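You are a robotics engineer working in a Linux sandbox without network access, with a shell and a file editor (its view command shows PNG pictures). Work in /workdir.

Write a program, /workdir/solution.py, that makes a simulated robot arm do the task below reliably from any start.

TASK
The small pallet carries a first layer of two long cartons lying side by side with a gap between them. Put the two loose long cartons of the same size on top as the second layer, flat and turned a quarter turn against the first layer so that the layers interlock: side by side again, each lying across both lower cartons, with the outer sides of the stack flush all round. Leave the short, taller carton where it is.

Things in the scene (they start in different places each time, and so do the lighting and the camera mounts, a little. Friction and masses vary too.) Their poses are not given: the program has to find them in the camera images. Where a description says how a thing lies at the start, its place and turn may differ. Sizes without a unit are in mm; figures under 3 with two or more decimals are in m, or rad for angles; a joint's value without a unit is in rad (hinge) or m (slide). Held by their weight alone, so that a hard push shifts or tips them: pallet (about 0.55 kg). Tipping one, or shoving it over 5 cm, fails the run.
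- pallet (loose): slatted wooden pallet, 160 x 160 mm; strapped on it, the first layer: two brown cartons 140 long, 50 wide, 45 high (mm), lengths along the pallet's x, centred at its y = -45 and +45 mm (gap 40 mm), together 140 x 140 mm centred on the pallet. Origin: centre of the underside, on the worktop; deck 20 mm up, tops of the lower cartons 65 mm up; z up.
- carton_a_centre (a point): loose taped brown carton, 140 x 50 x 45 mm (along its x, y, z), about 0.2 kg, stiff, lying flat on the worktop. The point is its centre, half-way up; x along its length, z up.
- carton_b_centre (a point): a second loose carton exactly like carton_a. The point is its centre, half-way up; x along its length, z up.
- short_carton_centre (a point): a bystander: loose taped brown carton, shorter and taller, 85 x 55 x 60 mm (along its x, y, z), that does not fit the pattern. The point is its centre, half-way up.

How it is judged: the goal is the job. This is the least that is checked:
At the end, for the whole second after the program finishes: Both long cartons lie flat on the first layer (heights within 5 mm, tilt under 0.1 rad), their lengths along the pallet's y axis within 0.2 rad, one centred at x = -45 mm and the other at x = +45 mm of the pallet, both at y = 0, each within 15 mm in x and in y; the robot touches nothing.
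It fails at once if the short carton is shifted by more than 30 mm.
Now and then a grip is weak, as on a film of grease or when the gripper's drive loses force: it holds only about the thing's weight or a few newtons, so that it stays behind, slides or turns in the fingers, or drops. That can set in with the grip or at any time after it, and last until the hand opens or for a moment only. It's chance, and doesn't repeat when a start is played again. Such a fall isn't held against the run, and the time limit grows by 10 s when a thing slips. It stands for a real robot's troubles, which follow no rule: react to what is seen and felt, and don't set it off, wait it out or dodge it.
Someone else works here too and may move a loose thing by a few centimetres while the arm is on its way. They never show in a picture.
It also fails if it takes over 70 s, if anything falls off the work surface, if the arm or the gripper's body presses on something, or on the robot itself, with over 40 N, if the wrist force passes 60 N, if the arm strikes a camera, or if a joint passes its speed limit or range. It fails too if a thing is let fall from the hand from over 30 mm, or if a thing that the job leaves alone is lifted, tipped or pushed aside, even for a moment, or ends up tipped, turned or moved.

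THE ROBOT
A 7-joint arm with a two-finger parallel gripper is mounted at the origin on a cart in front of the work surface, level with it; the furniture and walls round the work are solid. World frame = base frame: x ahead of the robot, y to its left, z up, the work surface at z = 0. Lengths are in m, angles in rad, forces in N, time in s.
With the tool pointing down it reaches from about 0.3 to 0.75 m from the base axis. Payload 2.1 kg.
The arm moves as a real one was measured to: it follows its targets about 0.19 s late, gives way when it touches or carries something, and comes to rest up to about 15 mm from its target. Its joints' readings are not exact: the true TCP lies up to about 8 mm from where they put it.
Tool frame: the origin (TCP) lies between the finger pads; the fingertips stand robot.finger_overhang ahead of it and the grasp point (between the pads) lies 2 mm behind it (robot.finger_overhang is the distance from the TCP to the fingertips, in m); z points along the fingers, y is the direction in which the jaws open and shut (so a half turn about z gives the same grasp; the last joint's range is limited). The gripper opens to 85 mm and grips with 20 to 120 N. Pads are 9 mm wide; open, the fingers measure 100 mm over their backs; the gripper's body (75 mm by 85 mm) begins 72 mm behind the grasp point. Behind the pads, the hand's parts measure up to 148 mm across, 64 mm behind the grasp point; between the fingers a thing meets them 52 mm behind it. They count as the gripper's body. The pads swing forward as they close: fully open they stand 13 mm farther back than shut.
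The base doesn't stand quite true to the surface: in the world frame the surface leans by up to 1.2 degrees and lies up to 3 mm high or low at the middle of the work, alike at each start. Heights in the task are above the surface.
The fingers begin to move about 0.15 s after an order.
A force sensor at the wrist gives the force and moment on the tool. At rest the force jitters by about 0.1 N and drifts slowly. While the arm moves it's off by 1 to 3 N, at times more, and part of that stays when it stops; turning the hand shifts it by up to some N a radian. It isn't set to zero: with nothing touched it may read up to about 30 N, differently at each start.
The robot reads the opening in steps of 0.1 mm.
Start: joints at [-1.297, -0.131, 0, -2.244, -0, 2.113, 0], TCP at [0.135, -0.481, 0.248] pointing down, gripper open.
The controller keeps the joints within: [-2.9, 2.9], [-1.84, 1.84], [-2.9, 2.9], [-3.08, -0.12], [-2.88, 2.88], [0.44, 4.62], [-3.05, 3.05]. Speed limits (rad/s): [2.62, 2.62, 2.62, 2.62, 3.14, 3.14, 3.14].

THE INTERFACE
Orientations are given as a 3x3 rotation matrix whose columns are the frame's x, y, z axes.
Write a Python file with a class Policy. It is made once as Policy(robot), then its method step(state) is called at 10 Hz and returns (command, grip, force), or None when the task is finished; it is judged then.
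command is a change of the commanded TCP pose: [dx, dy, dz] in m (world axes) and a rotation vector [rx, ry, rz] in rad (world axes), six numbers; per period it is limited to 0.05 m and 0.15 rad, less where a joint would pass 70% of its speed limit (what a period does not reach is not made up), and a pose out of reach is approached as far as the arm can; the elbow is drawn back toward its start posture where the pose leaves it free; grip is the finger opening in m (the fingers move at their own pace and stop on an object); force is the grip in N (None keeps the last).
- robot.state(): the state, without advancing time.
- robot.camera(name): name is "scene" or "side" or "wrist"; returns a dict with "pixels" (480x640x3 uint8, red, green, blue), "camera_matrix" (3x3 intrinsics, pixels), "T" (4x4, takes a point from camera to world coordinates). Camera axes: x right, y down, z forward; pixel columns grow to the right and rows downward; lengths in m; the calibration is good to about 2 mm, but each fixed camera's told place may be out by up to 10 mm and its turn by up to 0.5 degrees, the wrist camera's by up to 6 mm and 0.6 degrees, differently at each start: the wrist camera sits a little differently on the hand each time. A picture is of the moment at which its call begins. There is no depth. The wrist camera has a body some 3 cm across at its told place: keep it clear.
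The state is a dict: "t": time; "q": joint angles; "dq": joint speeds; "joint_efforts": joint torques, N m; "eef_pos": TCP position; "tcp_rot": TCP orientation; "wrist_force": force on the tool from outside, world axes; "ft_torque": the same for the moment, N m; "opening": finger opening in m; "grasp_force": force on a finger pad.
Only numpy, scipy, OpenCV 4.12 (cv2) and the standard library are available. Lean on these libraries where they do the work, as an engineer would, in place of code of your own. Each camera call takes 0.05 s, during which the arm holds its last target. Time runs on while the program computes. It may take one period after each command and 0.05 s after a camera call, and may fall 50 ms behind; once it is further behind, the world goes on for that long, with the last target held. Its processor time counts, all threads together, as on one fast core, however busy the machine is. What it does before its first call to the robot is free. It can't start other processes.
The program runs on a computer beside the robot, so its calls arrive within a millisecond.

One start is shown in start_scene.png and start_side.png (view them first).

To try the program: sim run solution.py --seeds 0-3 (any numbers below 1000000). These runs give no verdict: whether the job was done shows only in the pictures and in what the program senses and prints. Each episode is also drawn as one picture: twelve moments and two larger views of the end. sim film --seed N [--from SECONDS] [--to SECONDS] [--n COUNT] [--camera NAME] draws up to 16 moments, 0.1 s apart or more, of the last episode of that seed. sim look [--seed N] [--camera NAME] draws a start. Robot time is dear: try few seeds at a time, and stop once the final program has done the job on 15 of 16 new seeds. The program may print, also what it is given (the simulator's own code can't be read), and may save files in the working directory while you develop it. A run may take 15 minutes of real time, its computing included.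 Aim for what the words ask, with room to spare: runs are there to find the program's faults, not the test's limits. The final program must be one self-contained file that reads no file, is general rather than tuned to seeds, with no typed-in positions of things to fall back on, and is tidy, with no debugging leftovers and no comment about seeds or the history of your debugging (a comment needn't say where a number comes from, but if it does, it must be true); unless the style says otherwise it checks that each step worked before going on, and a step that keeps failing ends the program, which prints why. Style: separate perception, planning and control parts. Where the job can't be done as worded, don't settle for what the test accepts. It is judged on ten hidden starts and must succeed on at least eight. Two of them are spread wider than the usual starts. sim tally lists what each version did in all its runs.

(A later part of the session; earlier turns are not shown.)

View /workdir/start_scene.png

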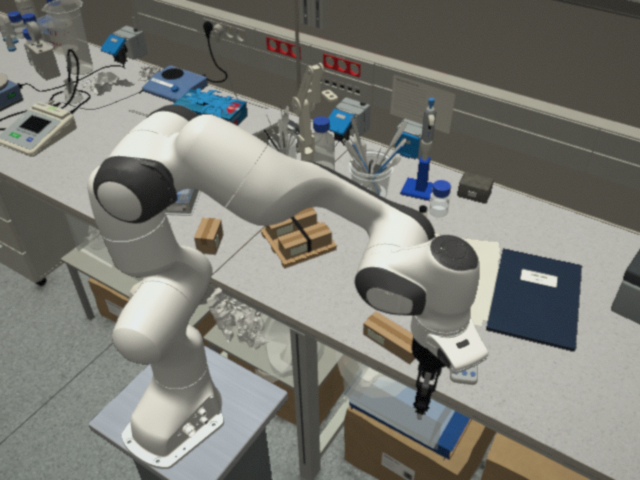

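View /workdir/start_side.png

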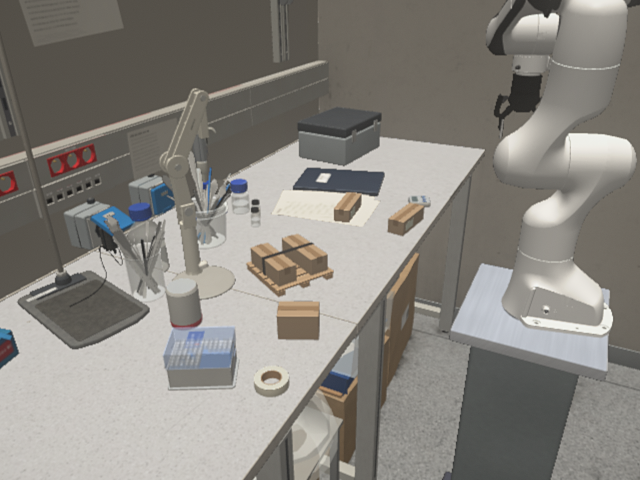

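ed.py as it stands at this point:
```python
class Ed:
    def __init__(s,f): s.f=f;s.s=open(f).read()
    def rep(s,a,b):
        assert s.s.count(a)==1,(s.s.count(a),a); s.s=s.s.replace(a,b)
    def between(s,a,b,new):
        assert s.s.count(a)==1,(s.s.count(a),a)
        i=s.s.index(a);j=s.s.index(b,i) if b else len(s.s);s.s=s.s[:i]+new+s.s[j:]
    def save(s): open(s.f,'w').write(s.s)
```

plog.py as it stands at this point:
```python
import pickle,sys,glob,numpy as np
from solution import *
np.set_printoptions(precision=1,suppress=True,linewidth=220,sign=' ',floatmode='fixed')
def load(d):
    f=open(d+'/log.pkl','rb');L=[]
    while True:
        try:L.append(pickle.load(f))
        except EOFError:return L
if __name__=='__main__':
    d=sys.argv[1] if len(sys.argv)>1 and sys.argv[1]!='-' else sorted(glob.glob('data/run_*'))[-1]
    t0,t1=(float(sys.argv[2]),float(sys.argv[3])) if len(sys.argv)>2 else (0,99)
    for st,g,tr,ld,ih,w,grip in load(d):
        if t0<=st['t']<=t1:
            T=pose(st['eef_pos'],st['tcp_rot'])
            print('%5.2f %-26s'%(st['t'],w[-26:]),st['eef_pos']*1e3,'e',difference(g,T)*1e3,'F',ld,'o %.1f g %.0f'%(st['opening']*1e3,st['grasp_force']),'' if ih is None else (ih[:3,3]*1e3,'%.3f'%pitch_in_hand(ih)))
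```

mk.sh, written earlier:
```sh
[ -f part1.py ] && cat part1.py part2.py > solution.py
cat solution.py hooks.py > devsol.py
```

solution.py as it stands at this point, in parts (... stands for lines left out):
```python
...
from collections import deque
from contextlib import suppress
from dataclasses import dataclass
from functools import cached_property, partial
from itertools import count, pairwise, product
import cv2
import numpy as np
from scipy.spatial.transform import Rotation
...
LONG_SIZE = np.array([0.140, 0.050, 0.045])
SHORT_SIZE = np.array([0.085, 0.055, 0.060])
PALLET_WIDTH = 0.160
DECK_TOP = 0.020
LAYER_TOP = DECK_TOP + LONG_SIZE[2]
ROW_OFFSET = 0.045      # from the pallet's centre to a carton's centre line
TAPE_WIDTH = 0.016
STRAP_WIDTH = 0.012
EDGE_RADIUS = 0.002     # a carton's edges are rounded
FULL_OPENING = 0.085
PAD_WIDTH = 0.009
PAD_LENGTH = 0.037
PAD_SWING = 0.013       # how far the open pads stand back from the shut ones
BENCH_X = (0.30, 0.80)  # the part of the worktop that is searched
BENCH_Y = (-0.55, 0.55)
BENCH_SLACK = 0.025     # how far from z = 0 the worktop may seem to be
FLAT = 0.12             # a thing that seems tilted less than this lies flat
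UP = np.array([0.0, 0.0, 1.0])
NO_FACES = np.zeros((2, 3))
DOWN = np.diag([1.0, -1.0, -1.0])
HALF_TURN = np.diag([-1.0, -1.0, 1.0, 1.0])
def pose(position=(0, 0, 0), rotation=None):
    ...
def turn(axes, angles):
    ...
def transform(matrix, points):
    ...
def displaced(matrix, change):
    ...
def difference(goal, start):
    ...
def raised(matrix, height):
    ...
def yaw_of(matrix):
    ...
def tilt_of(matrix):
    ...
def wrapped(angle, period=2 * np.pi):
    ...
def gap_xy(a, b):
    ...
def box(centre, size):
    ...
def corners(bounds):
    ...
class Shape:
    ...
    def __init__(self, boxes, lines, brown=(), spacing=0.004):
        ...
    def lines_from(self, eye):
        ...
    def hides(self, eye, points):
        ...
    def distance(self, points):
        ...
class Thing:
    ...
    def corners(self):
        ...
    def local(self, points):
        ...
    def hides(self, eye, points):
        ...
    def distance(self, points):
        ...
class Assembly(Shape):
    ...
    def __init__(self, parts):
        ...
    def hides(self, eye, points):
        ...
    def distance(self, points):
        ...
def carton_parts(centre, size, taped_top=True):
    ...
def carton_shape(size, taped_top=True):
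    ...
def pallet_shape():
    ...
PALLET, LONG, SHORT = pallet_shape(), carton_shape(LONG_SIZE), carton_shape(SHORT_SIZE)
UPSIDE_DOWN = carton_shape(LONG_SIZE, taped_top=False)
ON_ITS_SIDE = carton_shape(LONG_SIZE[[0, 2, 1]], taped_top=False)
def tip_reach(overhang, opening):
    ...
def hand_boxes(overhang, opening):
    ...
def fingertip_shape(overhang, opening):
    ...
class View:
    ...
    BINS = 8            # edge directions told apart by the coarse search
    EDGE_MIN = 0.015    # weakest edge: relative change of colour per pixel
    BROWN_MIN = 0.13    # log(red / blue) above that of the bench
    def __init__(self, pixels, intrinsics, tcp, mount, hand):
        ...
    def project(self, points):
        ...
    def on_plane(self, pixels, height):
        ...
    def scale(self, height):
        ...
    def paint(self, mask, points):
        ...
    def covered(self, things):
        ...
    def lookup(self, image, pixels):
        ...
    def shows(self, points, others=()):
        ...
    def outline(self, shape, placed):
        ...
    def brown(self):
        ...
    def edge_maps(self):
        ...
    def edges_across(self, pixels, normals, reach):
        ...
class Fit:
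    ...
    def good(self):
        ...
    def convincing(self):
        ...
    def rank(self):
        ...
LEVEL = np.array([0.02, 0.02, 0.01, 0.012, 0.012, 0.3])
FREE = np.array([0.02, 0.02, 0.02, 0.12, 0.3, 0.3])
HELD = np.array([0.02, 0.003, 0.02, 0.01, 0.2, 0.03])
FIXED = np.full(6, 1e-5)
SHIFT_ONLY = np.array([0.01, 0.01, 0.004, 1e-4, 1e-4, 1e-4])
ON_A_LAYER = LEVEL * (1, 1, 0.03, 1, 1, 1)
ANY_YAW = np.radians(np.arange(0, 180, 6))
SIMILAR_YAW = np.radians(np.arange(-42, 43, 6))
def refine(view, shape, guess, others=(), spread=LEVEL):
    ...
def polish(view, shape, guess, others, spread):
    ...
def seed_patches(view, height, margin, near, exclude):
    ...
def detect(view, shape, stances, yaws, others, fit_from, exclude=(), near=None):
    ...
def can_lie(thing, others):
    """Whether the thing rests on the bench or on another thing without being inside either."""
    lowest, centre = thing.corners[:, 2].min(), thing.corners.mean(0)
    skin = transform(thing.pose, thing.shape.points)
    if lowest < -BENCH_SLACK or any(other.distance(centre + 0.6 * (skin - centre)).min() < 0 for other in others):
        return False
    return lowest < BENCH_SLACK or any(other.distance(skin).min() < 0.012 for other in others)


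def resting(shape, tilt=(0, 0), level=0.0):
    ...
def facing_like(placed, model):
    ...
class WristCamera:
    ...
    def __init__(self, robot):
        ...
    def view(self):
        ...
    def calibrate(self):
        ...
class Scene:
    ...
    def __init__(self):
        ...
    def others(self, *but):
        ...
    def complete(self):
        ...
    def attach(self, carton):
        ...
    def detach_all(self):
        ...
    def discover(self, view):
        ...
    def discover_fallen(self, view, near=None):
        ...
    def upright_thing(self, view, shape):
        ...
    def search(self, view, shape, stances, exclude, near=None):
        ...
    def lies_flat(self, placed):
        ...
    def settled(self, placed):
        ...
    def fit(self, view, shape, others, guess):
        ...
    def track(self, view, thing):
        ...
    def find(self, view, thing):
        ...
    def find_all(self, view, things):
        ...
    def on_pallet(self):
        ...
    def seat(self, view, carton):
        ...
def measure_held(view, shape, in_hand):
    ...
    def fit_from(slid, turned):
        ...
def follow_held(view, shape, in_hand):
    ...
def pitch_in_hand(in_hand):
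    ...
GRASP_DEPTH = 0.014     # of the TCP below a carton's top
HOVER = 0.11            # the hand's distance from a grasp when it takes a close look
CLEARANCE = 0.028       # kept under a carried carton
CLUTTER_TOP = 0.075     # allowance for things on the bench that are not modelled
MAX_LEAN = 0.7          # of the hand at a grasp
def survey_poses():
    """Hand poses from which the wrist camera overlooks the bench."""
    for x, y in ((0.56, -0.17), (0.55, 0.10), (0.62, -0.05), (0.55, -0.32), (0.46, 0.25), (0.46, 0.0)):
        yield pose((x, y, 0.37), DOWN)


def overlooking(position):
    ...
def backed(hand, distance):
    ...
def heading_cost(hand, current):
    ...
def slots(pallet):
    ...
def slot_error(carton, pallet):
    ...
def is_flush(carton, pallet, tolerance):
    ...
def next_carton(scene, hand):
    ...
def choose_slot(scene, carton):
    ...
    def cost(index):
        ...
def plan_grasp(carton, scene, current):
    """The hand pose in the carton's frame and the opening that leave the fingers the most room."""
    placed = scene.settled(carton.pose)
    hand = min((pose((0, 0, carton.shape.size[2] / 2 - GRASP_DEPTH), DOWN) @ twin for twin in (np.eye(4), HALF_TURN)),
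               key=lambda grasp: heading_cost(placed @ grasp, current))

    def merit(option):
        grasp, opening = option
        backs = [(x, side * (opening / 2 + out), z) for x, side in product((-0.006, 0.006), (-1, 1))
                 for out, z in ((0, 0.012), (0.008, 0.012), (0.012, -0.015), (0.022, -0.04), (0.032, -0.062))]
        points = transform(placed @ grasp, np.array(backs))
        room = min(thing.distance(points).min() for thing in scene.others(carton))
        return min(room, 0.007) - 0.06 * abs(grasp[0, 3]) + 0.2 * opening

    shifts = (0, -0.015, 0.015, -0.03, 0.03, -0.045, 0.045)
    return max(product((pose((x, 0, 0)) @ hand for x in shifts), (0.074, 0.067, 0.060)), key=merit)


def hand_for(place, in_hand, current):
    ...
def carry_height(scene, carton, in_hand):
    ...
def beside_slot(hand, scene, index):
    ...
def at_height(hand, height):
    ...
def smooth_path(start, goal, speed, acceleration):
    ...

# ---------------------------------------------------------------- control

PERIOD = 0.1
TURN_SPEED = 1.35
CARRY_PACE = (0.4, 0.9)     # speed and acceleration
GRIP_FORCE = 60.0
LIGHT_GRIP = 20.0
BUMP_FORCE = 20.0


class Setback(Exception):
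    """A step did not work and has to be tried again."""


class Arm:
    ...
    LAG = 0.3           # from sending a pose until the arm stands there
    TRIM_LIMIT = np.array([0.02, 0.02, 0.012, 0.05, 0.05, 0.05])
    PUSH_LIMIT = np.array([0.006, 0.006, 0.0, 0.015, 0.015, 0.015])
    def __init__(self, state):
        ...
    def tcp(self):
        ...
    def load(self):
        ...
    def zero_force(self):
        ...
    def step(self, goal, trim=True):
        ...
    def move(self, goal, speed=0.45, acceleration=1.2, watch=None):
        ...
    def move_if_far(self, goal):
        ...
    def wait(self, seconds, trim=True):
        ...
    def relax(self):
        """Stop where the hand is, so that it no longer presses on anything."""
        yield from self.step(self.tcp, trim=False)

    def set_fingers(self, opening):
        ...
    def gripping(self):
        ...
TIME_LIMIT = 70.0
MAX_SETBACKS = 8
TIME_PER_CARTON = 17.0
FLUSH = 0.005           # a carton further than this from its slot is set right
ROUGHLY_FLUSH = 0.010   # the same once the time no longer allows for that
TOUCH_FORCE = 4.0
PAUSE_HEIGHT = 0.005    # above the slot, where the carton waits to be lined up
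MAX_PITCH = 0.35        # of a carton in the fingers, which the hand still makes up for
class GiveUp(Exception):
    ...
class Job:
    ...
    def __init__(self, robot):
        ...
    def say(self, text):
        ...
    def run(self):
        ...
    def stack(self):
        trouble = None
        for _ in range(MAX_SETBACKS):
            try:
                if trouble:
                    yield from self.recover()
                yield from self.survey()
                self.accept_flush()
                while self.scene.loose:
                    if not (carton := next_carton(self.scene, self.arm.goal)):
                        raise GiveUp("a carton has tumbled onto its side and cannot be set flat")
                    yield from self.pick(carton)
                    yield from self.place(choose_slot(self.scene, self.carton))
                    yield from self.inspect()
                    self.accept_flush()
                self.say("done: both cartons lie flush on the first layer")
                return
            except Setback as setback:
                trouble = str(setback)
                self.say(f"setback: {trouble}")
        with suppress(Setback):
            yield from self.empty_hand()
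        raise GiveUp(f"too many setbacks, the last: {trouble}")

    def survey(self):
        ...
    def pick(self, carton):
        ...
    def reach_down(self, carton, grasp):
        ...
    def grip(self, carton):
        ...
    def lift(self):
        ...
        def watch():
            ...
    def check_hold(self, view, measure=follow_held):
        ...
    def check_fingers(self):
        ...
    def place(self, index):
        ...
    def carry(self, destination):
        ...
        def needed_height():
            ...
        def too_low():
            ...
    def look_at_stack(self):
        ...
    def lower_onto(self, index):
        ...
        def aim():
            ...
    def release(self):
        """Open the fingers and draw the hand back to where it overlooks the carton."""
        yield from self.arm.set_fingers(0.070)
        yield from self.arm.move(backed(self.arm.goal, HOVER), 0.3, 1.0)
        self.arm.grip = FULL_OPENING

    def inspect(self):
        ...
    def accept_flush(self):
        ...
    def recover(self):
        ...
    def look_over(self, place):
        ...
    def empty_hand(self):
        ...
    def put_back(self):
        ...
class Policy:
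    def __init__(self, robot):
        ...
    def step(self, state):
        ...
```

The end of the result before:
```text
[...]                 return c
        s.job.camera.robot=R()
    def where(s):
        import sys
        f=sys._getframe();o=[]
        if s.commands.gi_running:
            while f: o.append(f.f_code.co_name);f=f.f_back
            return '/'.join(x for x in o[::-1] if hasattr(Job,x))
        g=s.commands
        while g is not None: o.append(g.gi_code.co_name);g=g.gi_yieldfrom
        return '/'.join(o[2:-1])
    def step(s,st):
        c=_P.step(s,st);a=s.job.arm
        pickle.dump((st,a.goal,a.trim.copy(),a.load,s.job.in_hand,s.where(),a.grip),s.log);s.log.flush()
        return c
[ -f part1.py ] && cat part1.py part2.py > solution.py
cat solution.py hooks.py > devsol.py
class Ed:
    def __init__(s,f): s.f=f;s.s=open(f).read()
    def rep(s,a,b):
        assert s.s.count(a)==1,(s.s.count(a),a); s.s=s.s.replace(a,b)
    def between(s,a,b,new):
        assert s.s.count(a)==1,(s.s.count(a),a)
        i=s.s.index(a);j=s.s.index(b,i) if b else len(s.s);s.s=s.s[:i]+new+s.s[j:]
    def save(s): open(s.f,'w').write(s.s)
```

```bash
cd /workdir && sed -n 1200,1280p solution.py; ls; sim --help 2>&1 | head -30
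```

```text
            _, (x, y, _), skew, _ = slot_error(carton, scene.pallet)
            self.say(f"carton off its slot by {x * 1000:.1f}, {y * 1000:.1f} mm and {skew:.3f} rad")
            if is_flush(carton, scene.pallet, FLUSH if time_to_spare else ROUGHLY_FLUSH):
                scene.attach(carton)

    # Recovering

    def recover(self):
        """Get the hand empty and clear, and look anew for everything that may have moved."""
        scene = self.scene
        yield from self.empty_hand()
        if not scene.pallet:
            return
        place, pallet_place = self.arm.tcp[:3, 3], scene.pallet.pose[:3, 3]
        if np.linalg.norm((place - pallet_place)[:2]) > 0.15:
            yield from self.look_over(place)
            if scene.complete and not scene.on_pallet():
                return
        view = yield from self.look_over(pallet_place)
        if not scene.find_all(view, [scene.pallet, *scene.on_pallet()]):
            scene.detach_all()      # the cartons may have shifted on the pallet
            scene.find_all(view, [scene.pallet, *scene.on_pallet()])
        for carton in scene.on_pallet():
            scene.seat(view, carton)

    def look_over(self, place):
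        """View a place from above, update what is seen and look for a missing carton there."""
        yield from self.arm.move(overlooking(place))
        yield from self.arm.wait(0.5)
        view, scene = self.camera.view(), self.scene
        if self.carton in scene.loose and not scene.find(view, self.carton):
            scene.loose.remove(self.carton)
        self.carton = None
        scene.find_all(view, scene.others())
        if not scene.complete:
            scene.discover_fallen(view, near=(*place[:2], 0.2))
        return view

    def empty_hand(self):
        arm = self.arm
        yield from arm.relax()
        yield from arm.wait(0.3, trim=False)
        if arm.gripping:
            yield from self.put_back()
        if arm.grip == 0:
            yield from arm.set_fingers(0.070)
        yield from arm.move(backed(arm.goal, max(0, 0.16 - arm.goal[2, 3])))
        arm.grip = FULL_OPENING

    def put_back(self):
        """Set the held carton down where it came from, whatever its pose in the fingers."""
        arm = self.arm
        hand = self.origin @ np.linalg.inv(pose(self.in_hand[:3, 3], DOWN))
        if gap_xy(arm.goal, hand) > 0.02:
            height = max(arm.goal[2, 3], carry_height(self.scene, self.carton, self.in_hand))
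            yield from arm.move(at_height(arm.goal, height), *CARRY_PACE, self.check_fingers)
            yield from arm.move(at_height(hand, height), *CARRY_PACE, self.check_fingers)
            yield from arm.wait(0.2)
        arm.zero_force()
        arm.force = LIGHT_GRIP     # lets a carton that has turned come level as it lands
        height = arm.goal[2, 3] - hand[2, 3]
        while height > -0.008 and arm.load[2] < 2 * TOUCH_FORCE and arm.gripping:
            height -= np.clip(0.2 * height, 0.003, 0.008)
            yield from arm.step(raised(hand, height), trim=False)
        yield from arm.relax()
        self.carton.pose = self.origin


class Policy:
    def __init__(self, robot):
        self.commands = Job(robot).run()
        self.started = False

    def step(self, state):
        try:
            command = self.commands.send(state if self.started else None)
        except StopIteration:
            return None
        self.started = True
        return command
a.py
ctl.py
data
dev.py
devsol.py
ed.py
fr.py
fric.py
hooks.py
inj.py
inj_run.py
jfit.py
jfit2.py
jsim.py
mk.sh
o.png
o2.png
ortho.py
pics
plog.py
probe0.py
probe1.py
replay.py
show.py
solution.py
start_scene.png
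start_side.png
t1.py
t2.py
t3.py
t4.py
t5.py
usage: sim [-h] {run,look,film,tally} ...

positional arguments:
  {run,look,film,tally}

options:
  -h, --help            show this help message and exit
```

```bash
cd /workdir && cat > fp.py <<'E'
import glob,pickle,numpy as np
from solution import *
d=sorted(glob.glob('data/run_*'))[-1]
st,c,told,mount,*_=pickle.load(open(d+'/000.pkl','rb'))
print(np.round(told,3), c['camera_matrix'])
for p in list(survey_poses())+[overlooking(np.array([.5,0]))]:
    v=View(c['pixels'],c['camera_matrix'],p,told,hand_boxes(0.0125,.085) )
    print(p[:3,3], np.round(v.on_plane(np.array([[0,0],[639,0],[0,479],[639,479]]),0.045)[:,:2],2).tolist())
E
python3 fp.py; python3 -m pyflakes solution.py 2>&1 | head; awk 'length>110{print FILENAME": "FNR": "length}' solution.py
```

```text
[[-0.     0.957  0.289 -0.081]
 [-1.    -0.     0.    -0.013]
 [ 0.    -0.289  0.957 -0.155]
 [ 0.     0.     0.     1.   ]] [[346.69453719   0.         321.51213538]
 [  0.         346.69453719 244.32920198]
 [  0.           0.           1.        ]]
[ 0.56 -0.17  0.37] [[0.32, -0.54], [0.32, 0.22], [1.07, -0.74], [1.07, 0.42]]
[0.55 0.1  0.37] [[0.31, -0.27], [0.31, 0.49], [1.06, -0.47], [1.06, 0.69]]
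[ 0.62 -0.05  0.37] [[0.38, -0.42], [0.38, 0.34], [1.13, -0.62], [1.13, 0.54]]
[ 0.55 -0.32  0.37] [[0.31, -0.69], [0.31, 0.07], [1.06, -0.89], [1.06, 0.27]]
[0.46 0.25 0.37] [[0.22, -0.12], [0.22, 0.64], [0.97, -0.32], [0.97, 0.84]]
[0.46 0.   0.37] [[0.22, -0.37], [0.22, 0.39], [0.97, -0.57], [0.97, 0.59]]
[0.53 0.   0.26] [[0.33, -0.28], [0.33, 0.3], [0.9, -0.44], [0.9, 0.46]]
solution.py: 507: 114
solution.py: 782: 118
```

```bash
cd /workdir && python3 - <<'E'
from ed import Ed
e=Ed('solution.py')
e.rep("((0.56, -0.17), (0.55, 0.10), (0.62, -0.05), (0.55, -0.32), (0.46, 0.25), (0.46, 0.0))","((0.56, -0.17), (0.55, 0.10), (0.46, 0.0), (0.62, -0.05), (0.55, -0.32), (0.46, 0.25))")
e.rep("""    if lowest < -BENCH_SLACK or any(other.distance(centre + 0.6 * (skin - centre)).min() < 0 for other in others):
""","""    core = centre + 0.6 * (skin - centre)
    if lowest < -BENCH_SLACK or any(other.distance(core).min() < 0 for other in others):
""")
e.rep("""    hand = min((pose((0, 0, carton.shape.size[2] / 2 - GRASP_DEPTH), DOWN) @ twin for twin in (np.eye(4), HALF_TURN)),
               key=lambda grasp: heading_cost(placed @ grasp, current))
""","""    central = pose((0, 0, carton.shape.size[2] / 2 - GRASP_DEPTH), DOWN)
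    hand = min((central, central @ HALF_TURN), key=lambda grasp: heading_cost(placed @ grasp, current))
""")
e.rep('"a carton has tumbled onto its side and cannot be set flat"','"a carton has tumbled onto its side or end and cannot be set flat"')
e.rep("""                self.say("done: both cartons lie flush on the first layer")
""","""                if any(carton.shape is UPSIDE_DOWN for carton in self.scene.stacked):
                    self.say("a carton that tumbled is stacked with its tape down")
                self.say("done: both cartons lie flush on the first layer")
""")
e.save()
E
cat > inj2.py <<'E'

_Q=Policy
class Policy(_Q):
    weak=0; shifted=set()
    def step(s,st):
        c=_Q.step(s,st);j=s.job
        if not c: return c
        w=s.where()
        if s.weak==0 and 'grip' in w: s.weak=1;print('INJECT weak',st['t'])
        if s.weak==1:
            if c[1]>0: s.weak=2
            else: c=(c[0],.052,c[2])
        n=len(j.scene.stacked)
        if 'carry' in w and n not in s.shifted:
            s.shifted.add(n);print('INJECT pallet',st['t'])
            j.scene.pallet.pose=displaced(j.scene.pallet.pose,np.array([[.025,-.025,0,0,0,.15],[-.02,.03,0,0,0,-.15]][n]))
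        return c
E
sh mk.sh; cat devsol.py inj2.py > inj_run.py; sim run inj_run.py --seeds 12
```

```text
seed 12: ran (42.05 s, 0.4 s of it while the program computed)
  peaks (forces smoothed over 0.04 s; joint_speed as a share of its limit): {'wrist_N': 8.48, 'joint_speed': 0.42}
  printed:
    DIR data/run_9221159731
    INJECT weak 8.9083
      9.8 s  setback: the grip is weak
    INJECT pallet 20.5583
     27.5 s  carton off its slot by 0.0, -0.1 mm and -0.002 rad
    INJECT pallet 32.9
     40.7 s  carton off its slot by -0.6, -1.6 mm and -0.001 rad
     40.7 s  done: both cartons lie flush on the first layer
seed 12 drawn, picture: /workdir/pics/film_25_12.png
1 run
```

View /workdir/pics/film_25_12.png

```bash
cd /workdir && python3 plog.py - 9 19 | cut -c1-200 | awk 'NR%3==1'
```

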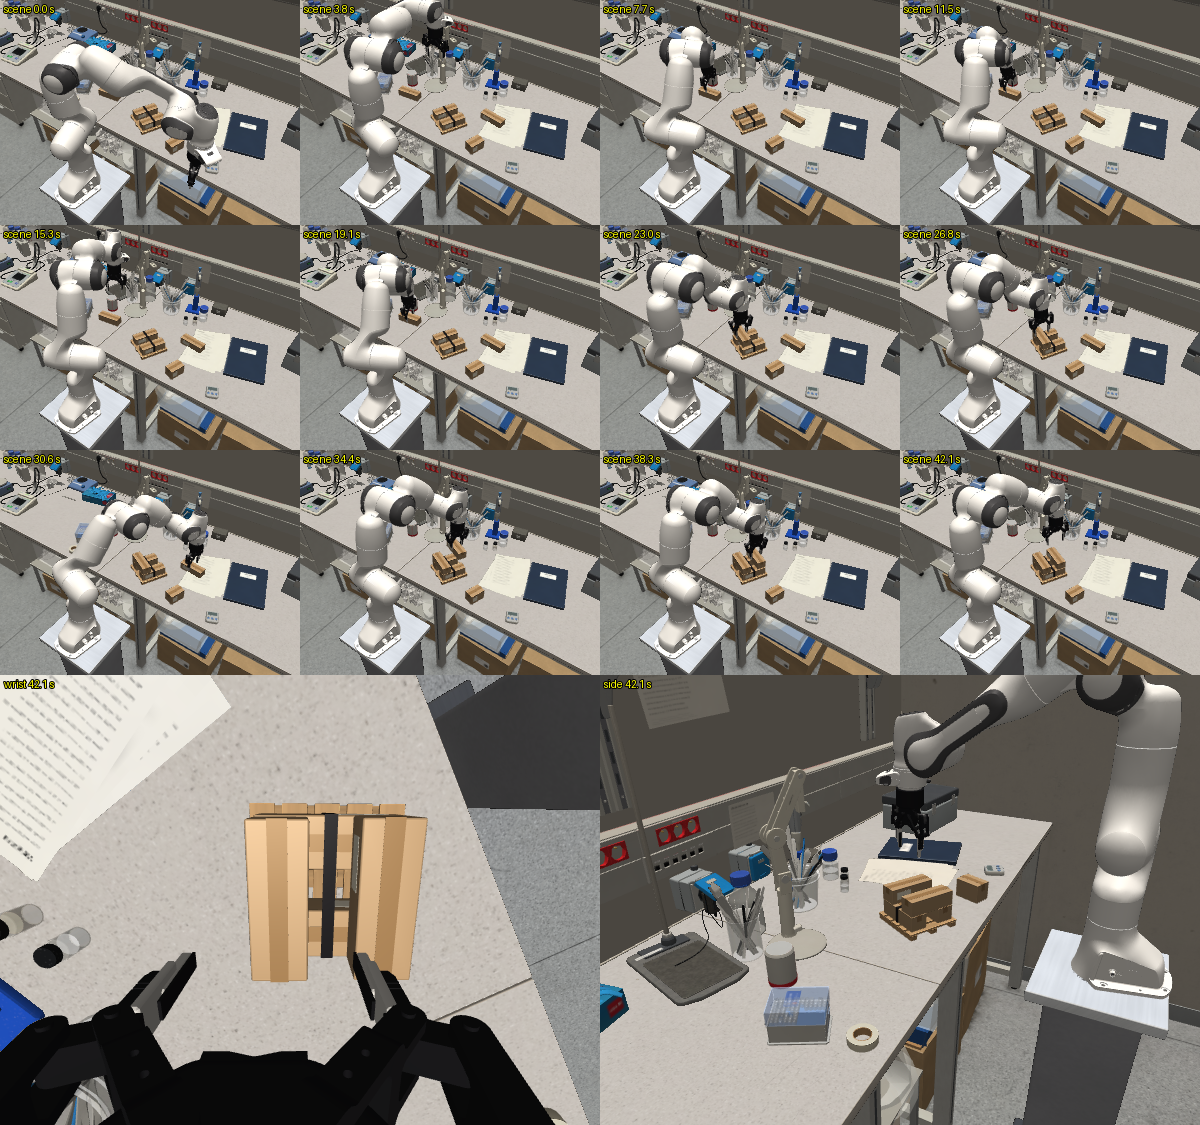

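```text
 9.06 pick/grip/set_fingers/wait [ 566.4  311.3   31.8] e [-1.2 -0.1 -0.3  5.1  4.2  0.2] F [ 0.0  0.5  0.8] o 73.9 g 0 (array([ 0.9, -1.9,  9.1]), '0.008')
 9.36 pick/grip/set_fingers/wait [ 566.4  311.0   31.2] e [-1.2  0.3  0.2  6.8  4.8  5.1] F [-0.1  0.2  0.5] o 51.9 g 0 (array([ 0.9, -1.9,  9.1]), '0.008')
 9.76 recover/empty_hand/relax   [ 565.9  311.8   30.9] e [ 0.0  0.0  0.0  0.0  0.0  0.0] F [ 0.1 -0.2 -0.0] o 51.9 g 0 (array([-0.2, -0.8,  8.0]), '0.016')
10.11 recover/empty_hand/wait    [ 566.5  311.7   32.8] e [-0.6  0.1 -1.8 -0.9  1.7  0.7] F [-0.1 -0.2 -0.5] o 51.9 g 0 (array([-0.2, -0.8,  8.0]), '0.016')
10.41 ecover/empty_hand/put_back [ 565.9  311.9   30.9] e [ 0.0 -0.4 -8.9  6.0  5.3 15.8] F [ 0.0  0.4  0.3] o 51.9 g 0 (array([-0.2, -0.8,  8.0]), '0.016')
10.71 mpty_hand/set_fingers/wait [ 565.8  310.8   25.0] e [ 0.1  1.0  4.2  1.0 -0.5  2.4] F [-0.3 -0.3 -0.3] o 51.9 g 0 (array([-0.2, -0.8,  8.0]), '0.016')
11.01 recover/empty_hand/move    [ 565.5  311.8   24.9] e [ 0.2  0.2  9.3  2.5  1.2  4.4] F [ 0.0 -0.0 -0.1] o 70.0 g 0 (array([-0.2, -0.8,  8.0]), '0.016')
11.31 recover/empty_hand/move    [ 566.8  312.9   28.6] e [-3.1  1.3 65.9 -1.5  5.5  8.4] F [-0.6  0.5 -2.0] o 70.0 g 0 (array([-0.2, -0.8,  8.0]), '0.016')
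11.61 recover/empty_hand/move    [ 569.5  316.3   82.3] e [-7.8  0.1 72.6 -3.6 14.0  9.0] F [-0.3  0.4  0.5] o 70.0 g 0 (array([-0.2, -0.8,  8.0]), '0.016')
11.91 recover/look_over/move     [ 562.8  316.9  151.2] e [ -0.5  -1.8  10.8  -1.2  13.6 -32.2] F [ 0.1  0.2  0.3] o 70.0 g 0 (array([-0.2, -0.8,  8.0]), '0.016')
12.21 recover/look_over/move     [ 560.3  312.8  159.1] e [   5.8   -5.1   14.1    2.2    6.6 -191.7] F [-0.7 -0.5 -1.1] o 84.9 g 0 (array([-0.2, -0.8,  8.0]), '0.016')
12.51 recover/look_over/move     [ 566.9  303.2  165.9] e [   5.4   -7.7   25.7   11.6    9.0 -317.6] F [ 0.2 -0.2 -0.4] o 84.9 g 0 (array([-0.2, -0.8,  8.0]), '0.016')
12.81 recover/look_over/move     [ 576.3  291.1  184.2] e [   3.5  -10.3   29.5   18.9    9.4 -380.9] F [-0.7 -0.2  0.4] o 84.9 g 0 (array([-0.2, -0.8,  8.0]), '0.016')
13.11 recover/look_over/move     [ 585.3  275.7  207.1] e [   1.7   -9.0   27.9   21.6    8.3 -373.1] F [ 0.1  0.2 -0.4] o 84.9 g 0 (array([-0.2, -0.8,  8.0]), '0.016')
13.41 recover/look_over/move     [ 593.1  261.2  228.5] e [  -0.5   -5.4   22.8   20.8    8.4 -296.1] F [-0.5 -0.1 -0.4] o 84.9 g 0 (array([-0.2, -0.8,  8.0]), '0.016')
13.71 recover/look_over/move     [ 598.3  251.0  244.7] e [  -3.0   -0.6   14.8   19.0   11.6 -165.3] F [-1.0 -2.0  0.1] o 84.9 g 0 (array([-0.2, -0.8,  8.0]), '0.016')
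14.01 recover/look_over/wait     [ 600.0  247.8  252.3] e [ -4.6   2.2   7.7  17.6  15.6 -43.1] F [ 0.1 -1.1 -0.3] o 84.9 g 0 (array([-0.2, -0.8,  8.0]), '0.016')
14.31 recover/look_over/wait     [ 597.2  248.5  253.3] e [-1.7  1.5  6.7  8.8  4.9  0.5] F [-0.6 -1.3 -0.6] o 84.9 g 0 (array([-0.2, -0.8,  8.0]), '0.016')
14.66 pick/move                  [ 596.6  249.2  256.7] e [-2.4  3.7 -2.7  1.5  5.1 83.7] F [-0.2  0.4 -0.0] o 79.1 g 0 (array([-0.2, -0.8,  8.0]), '0.016')
14.96 pick/move                  [ 593.5  256.0  255.9] e [ -3.0   5.0 -19.0  -9.4   4.0 244.8] F [-0.5 -0.7 -0.1] o 73.9 g 0 (array([-0.2, -0.8,  8.0]), '0.016')
15.26 pick/move                  [ 586.3  264.9  240.9] e [ -1.2   7.9 -28.5 -16.0 -14.7 351.0] F [ 0.3  0.5  0.3] o 73.9 g 0 (array([-0.2, -0.8,  8.0]), '0.016')
15.56 pick/move                  [ 581.7  277.0  213.5] e [ -2.6   8.9 -28.4 -16.1 -18.4 391.0] F [ 0.1  0.4 -0.8] o 73.9 g 0 (array([-0.2, -0.8,  8.0]), '0.016')
15.86 pick/move                  [ 576.3  289.9  185.4] e [ -2.5   7.6 -25.0 -13.4 -19.4 358.8] F [-0.6 -0.2 -0.4] o 73.9 g 0 (array([-0.2, -0.8,  8.0]), '0.016')
16.16 pick/move                  [ 571.1  301.2  160.7] e [ -1.1   4.5 -17.3  -9.8 -19.6 260.9] F [ 0.6  0.2 -0.2] o 73.9 g 0 (array([-0.2, -0.8,  8.0]), '0.016')
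16.46 pick/move                  [ 567.5  308.6  143.9] e [  1.3   0.0  -6.6  -6.4 -18.3 116.2] F [ 0.6  0.8 -0.7] o 73.9 g 0 (array([-0.2, -0.8,  8.0]), '0.016')
16.76 pick/wait                  [ 567.5  310.3  138.3] e [  1.2  -1.7  -0.9  -5.4 -13.5  23.0] F [ 0.1  0.5  0.3] o 73.9 g 0 (array([-0.2, -0.8,  8.0]), '0.016')
17.16 pick/reach_down            [ 568.6  310.2  136.7] e [ -2.0   2.3 -25.2  -5.2  -6.5   3.5] F [ 0.1 -0.2 -0.2] o 73.9 g 0 (array([-0.2, -0.8,  8.0]), '0.016')
17.61 pick/reach_down            [ 564.5  311.7  105.3] e [  2.6  -0.2 -37.1  -4.0  -3.3  -8.1] F [-0.1  0.3 -1.1] o 73.9 g 0 (array([-0.2, -0.8,  8.0]), '0.016')
18.06 pick/reach_down            [ 566.5  310.2   62.9] e [  0.1   1.1 -16.7  -1.0  -3.7  -8.2] F [-0.4  0.3 -0.3] o 73.9 g 0 (array([-0.2, -0.8,  8.0]), '0.016')
18.51 pick/reach_down            [ 566.9  311.1   44.2] e [ -0.5  -0.0 -12.2   0.6   0.1 -10.0] F [ 0.3  0.1 -1.0] o 73.9 g 0 (array([-0.2, -0.8,  8.0]), '0.016')
18.96 pick/grip/set_fingers/wait [ 566.8  310.2   31.8] e [-0.5  1.0 -0.0  3.5  1.0 -5.5] F [ 0.2  0.1 -0.1] o 73.9 g 0 (array([ 1.0, -0.6, 10.3]), '0.003')
```

```bash
cd /workdir && sim run solution.py --seeds 100-103
```

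```text
seed 100: ran (28.98 s, 0.33 s of it while the program computed)
  peaks (forces smoothed over 0.04 s; joint_speed as a share of its limit): {'wrist_N': 10.14, 'joint_speed': 0.26}
  printed:
     15.2 s  carton off its slot by -0.2, -1.0 mm and 0.001 rad
     27.6 s  carton off its slot by -2.1, 1.5 mm and 0.001 rad
     27.6 s  done: both cartons lie flush on the first layer
seed 101: ran (29.6 s, 0.45 s of it while the program computed)
  peaks (forces smoothed over 0.04 s; joint_speed as a share of its limit): {'wrist_N': 7.32, 'joint_speed': 0.3}
  printed:
     16.4 s  carton off its slot by -0.9, 0.1 mm and 0.001 rad
     28.2 s  carton off its slot by 0.1, 1.1 mm and -0.002 rad
     28.2 s  done: both cartons lie flush on the first layer
seed 102: ran (38.87 s, 0.42 s of it while the program computed)
  peaks (forces smoothed over 0.04 s; joint_speed as a share of its limit): {'wrist_N': 20.23, 'joint_speed': 0.33}; upsets: ['carton_a was moved 26 mm at 5.4 s']
  printed:
     10.1 s  setback: the grip is weak
     25.3 s  carton off its slot by -0.2, 0.2 mm and 0.005 rad
     37.5 s  carton off its slot by -0.4, 2.6 mm and 0.006 rad
     37.5 s  done: both cartons lie flush on the first layer
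seed 103: ran (28.82 s, 0.42 s of it while the program computed)
  peaks (forces smoothed over 0.04 s; joint_speed as a share of its limit): {'wrist_N': 10.12, 'joint_speed': 0.37}; upsets: ['carton_a was moved 18 mm at 5.0 s']
  printed:
     16.4 s  carton off its slot by 2.2, -0.4 mm and 0.001 rad
     27.5 s  carton off its slot by -0.6, -0.7 mm and -0.001 rad
     27.5 s  done: both cartons lie flush on the first layer
seed 100 drawn, picture: /workdir/pics/film_29_100.png
seed 101 drawn, picture: /workdir/pics/film_29_101.png
seed 102 drawn, picture: /workdir/pics/film_29_102.png
seed 103 drawn, picture: /workdir/pics/film_29_103.png
4 run
```

```bash
cd /workdir && sim film --seed 102 --from 8.6 --to 11.6 --n 16 --camera wrist
```

View /workdir/pics/film_29_102.png

```text
picture: /workdir/pics/part_0_102.png
```

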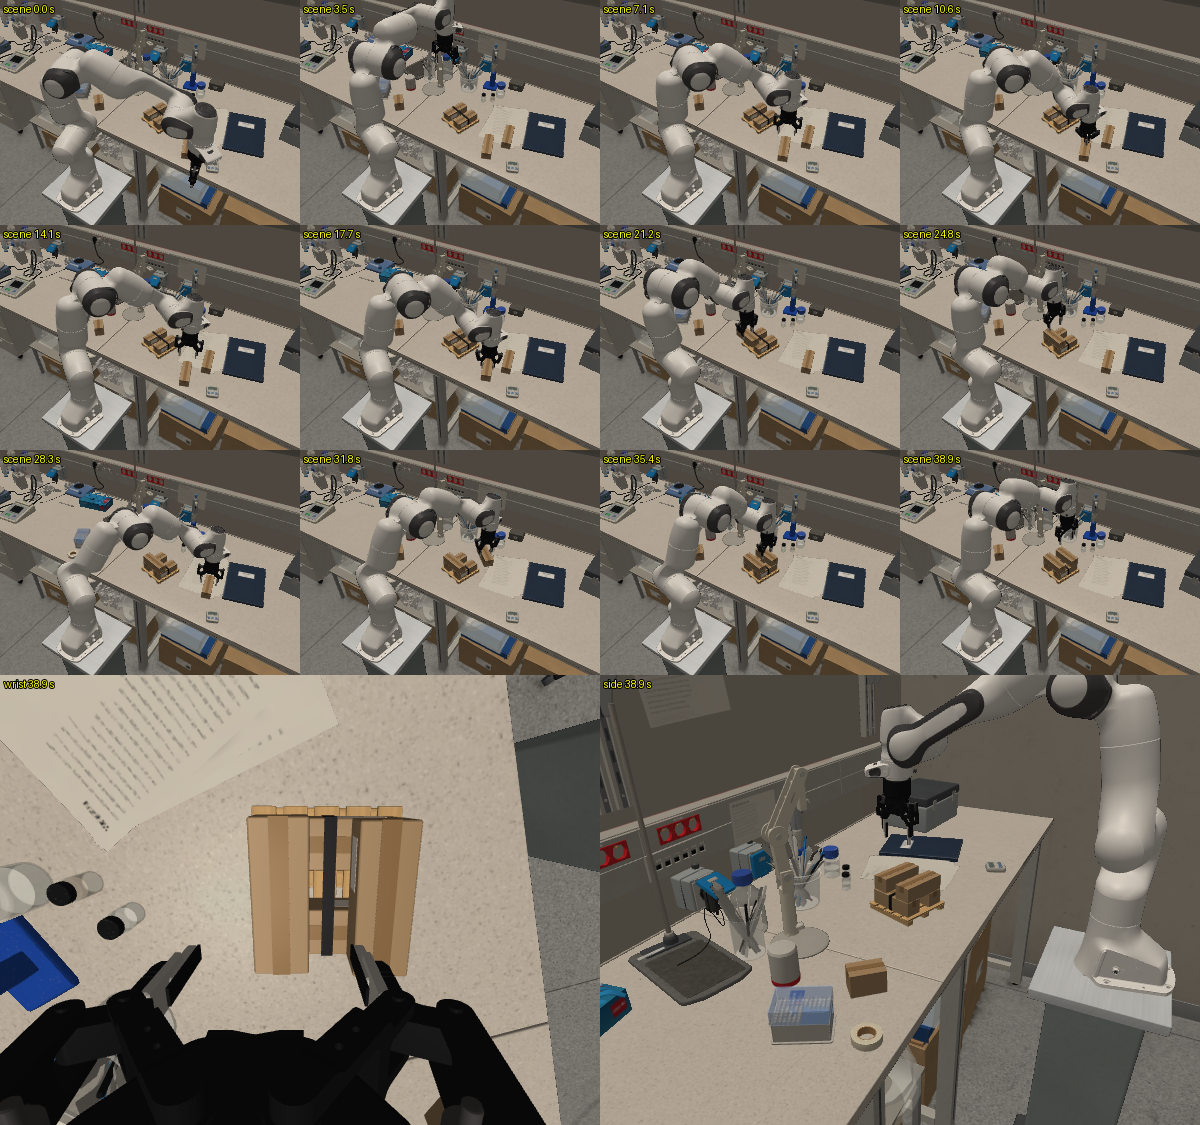

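View /workdir/pics/part_0_102.png

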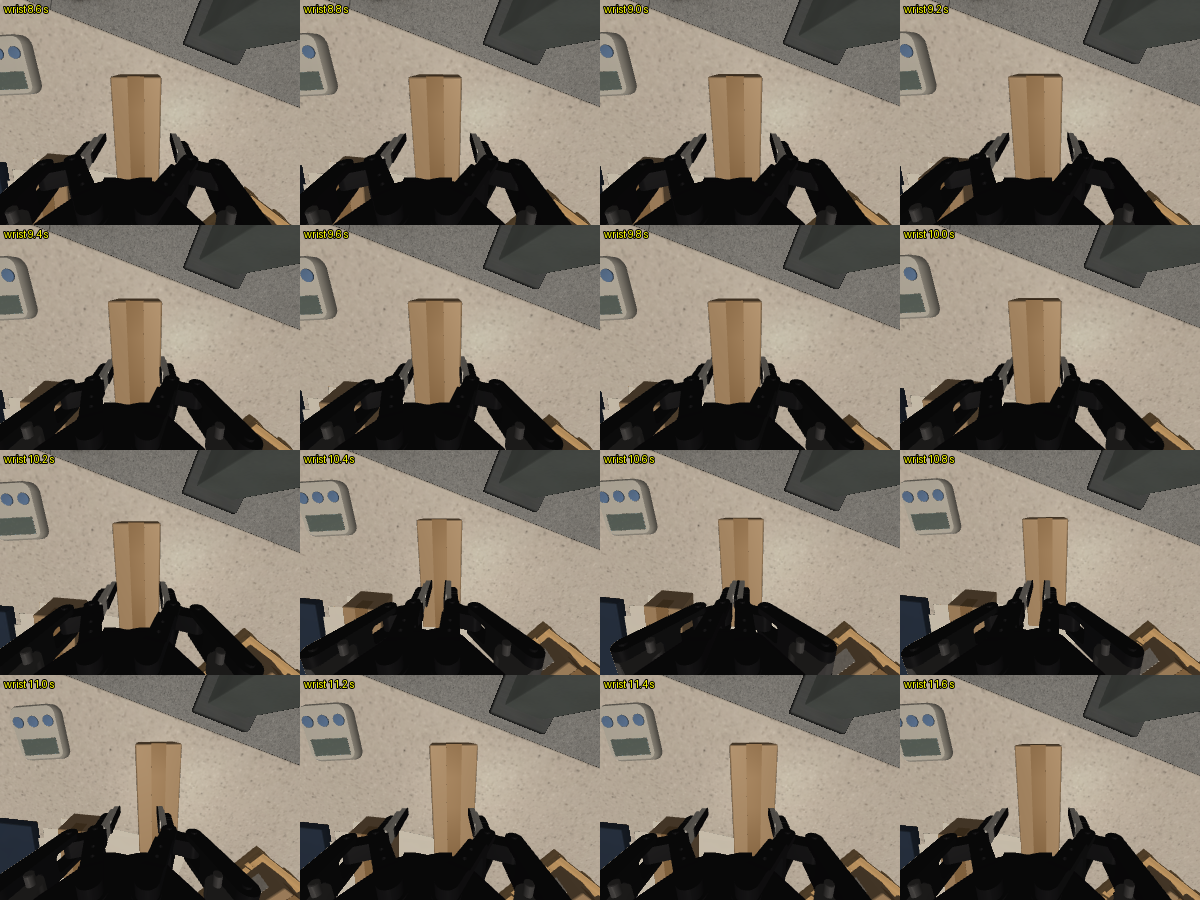

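```bash
cd /workdir && python3 - <<'E'
from ed import Ed
e=Ed('solution.py')
e.rep('''        """Stop where the hand is, so that it no longer presses on anything."""
        yield from self.step(self.tcp, trim=False)
''','''        """Stop where the hand is, so that it no longer presses on anything; a rise is not taken back."""
        yield from self.step(at_height(self.tcp, max(self.tcp[2, 3], self.goal[2, 3])), trim=False)
''')
e.rep('''        if arm.grip == 0:
            yield from arm.set_fingers(0.070)
''','''        if arm.grip == 0 and arm.state["opening"] > 0.010:     # fingers shut on nothing rise first
            yield from arm.set_fingers(RELEASE_OPENING)
''')
e.rep("self.arm.set_fingers(0.070)","self.arm.set_fingers(RELEASE_OPENING)")
e.rep("LIGHT_GRIP = 20.0\n","LIGHT_GRIP = 20.0\nRELEASE_OPENING = 0.070\n")
e.save()
E
sim run solution.py --seeds 104-107
```

```text
seed 104: ran (29.86 s, 0.31 s of it while the program computed)
  peaks (forces smoothed over 0.04 s; joint_speed as a share of its limit): {'wrist_N': 9.16, 'joint_speed': 0.25}
  printed:
     16.4 s  carton off its slot by -1.1, 1.4 mm and 0.001 rad
     28.5 s  carton off its slot by -0.1, 0.7 mm and -0.001 rad
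     28.5 s  done: both cartons lie flush on the first layer
seed 105: ran (30.45 s, 0.3 s of it while the program computed)
  peaks (forces smoothed over 0.04 s; joint_speed as a share of its limit): {'wrist_N': 10.6, 'joint_speed': 0.51}; upsets: ['carton_a was moved 29 mm at 17.5 s']
  printed:
     15.7 s  carton off its slot by -0.7, 1.0 mm and 0.001 rad
     29.1 s  carton off its slot by 0.3, -3.7 mm and 0.008 rad
     29.1 s  done: both cartons lie flush on the first layer
seed 106: ran (46.93 s, 0.23 s of it while the program computed)
  peaks (forces smoothed over 0.04 s; joint_speed as a share of its limit): {'wrist_N': 10.29, 'joint_speed': 0.5}
  printed:
      8.5 s  setback: the grip is weak
     16.9 s  setback: the grip is weak
     32.6 s  carton off its slot by -0.8, -1.2 mm and 0.002 rad
     45.6 s  carton off its slot by 0.6, 1.2 mm and -0.007 rad
     45.6 s  done: both cartons lie flush on the first layer
seed 107: ran (28.23 s, 0.43 s of it while the program computed)
  peaks (forces smoothed over 0.04 s; joint_speed as a share of its limit): {'wrist_N': 10.41, 'joint_speed': 0.48}
  printed:
     15.3 s  carton off its slot by -1.1, -0.8 mm and 0.007 rad
     26.9 s  carton off its slot by -1.2, -1.8 mm and 0.006 rad
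     26.9 s  done: both cartons lie flush on the first layer
seed 104 drawn, picture: /workdir/pics/film_33_104.png
seed 105 drawn, picture: /workdir/pics/film_33_105.png
seed 106 drawn, picture: /workdir/pics/film_33_106.png
seed 107 drawn, picture: /workdir/pics/film_33_107.png
4 run
```

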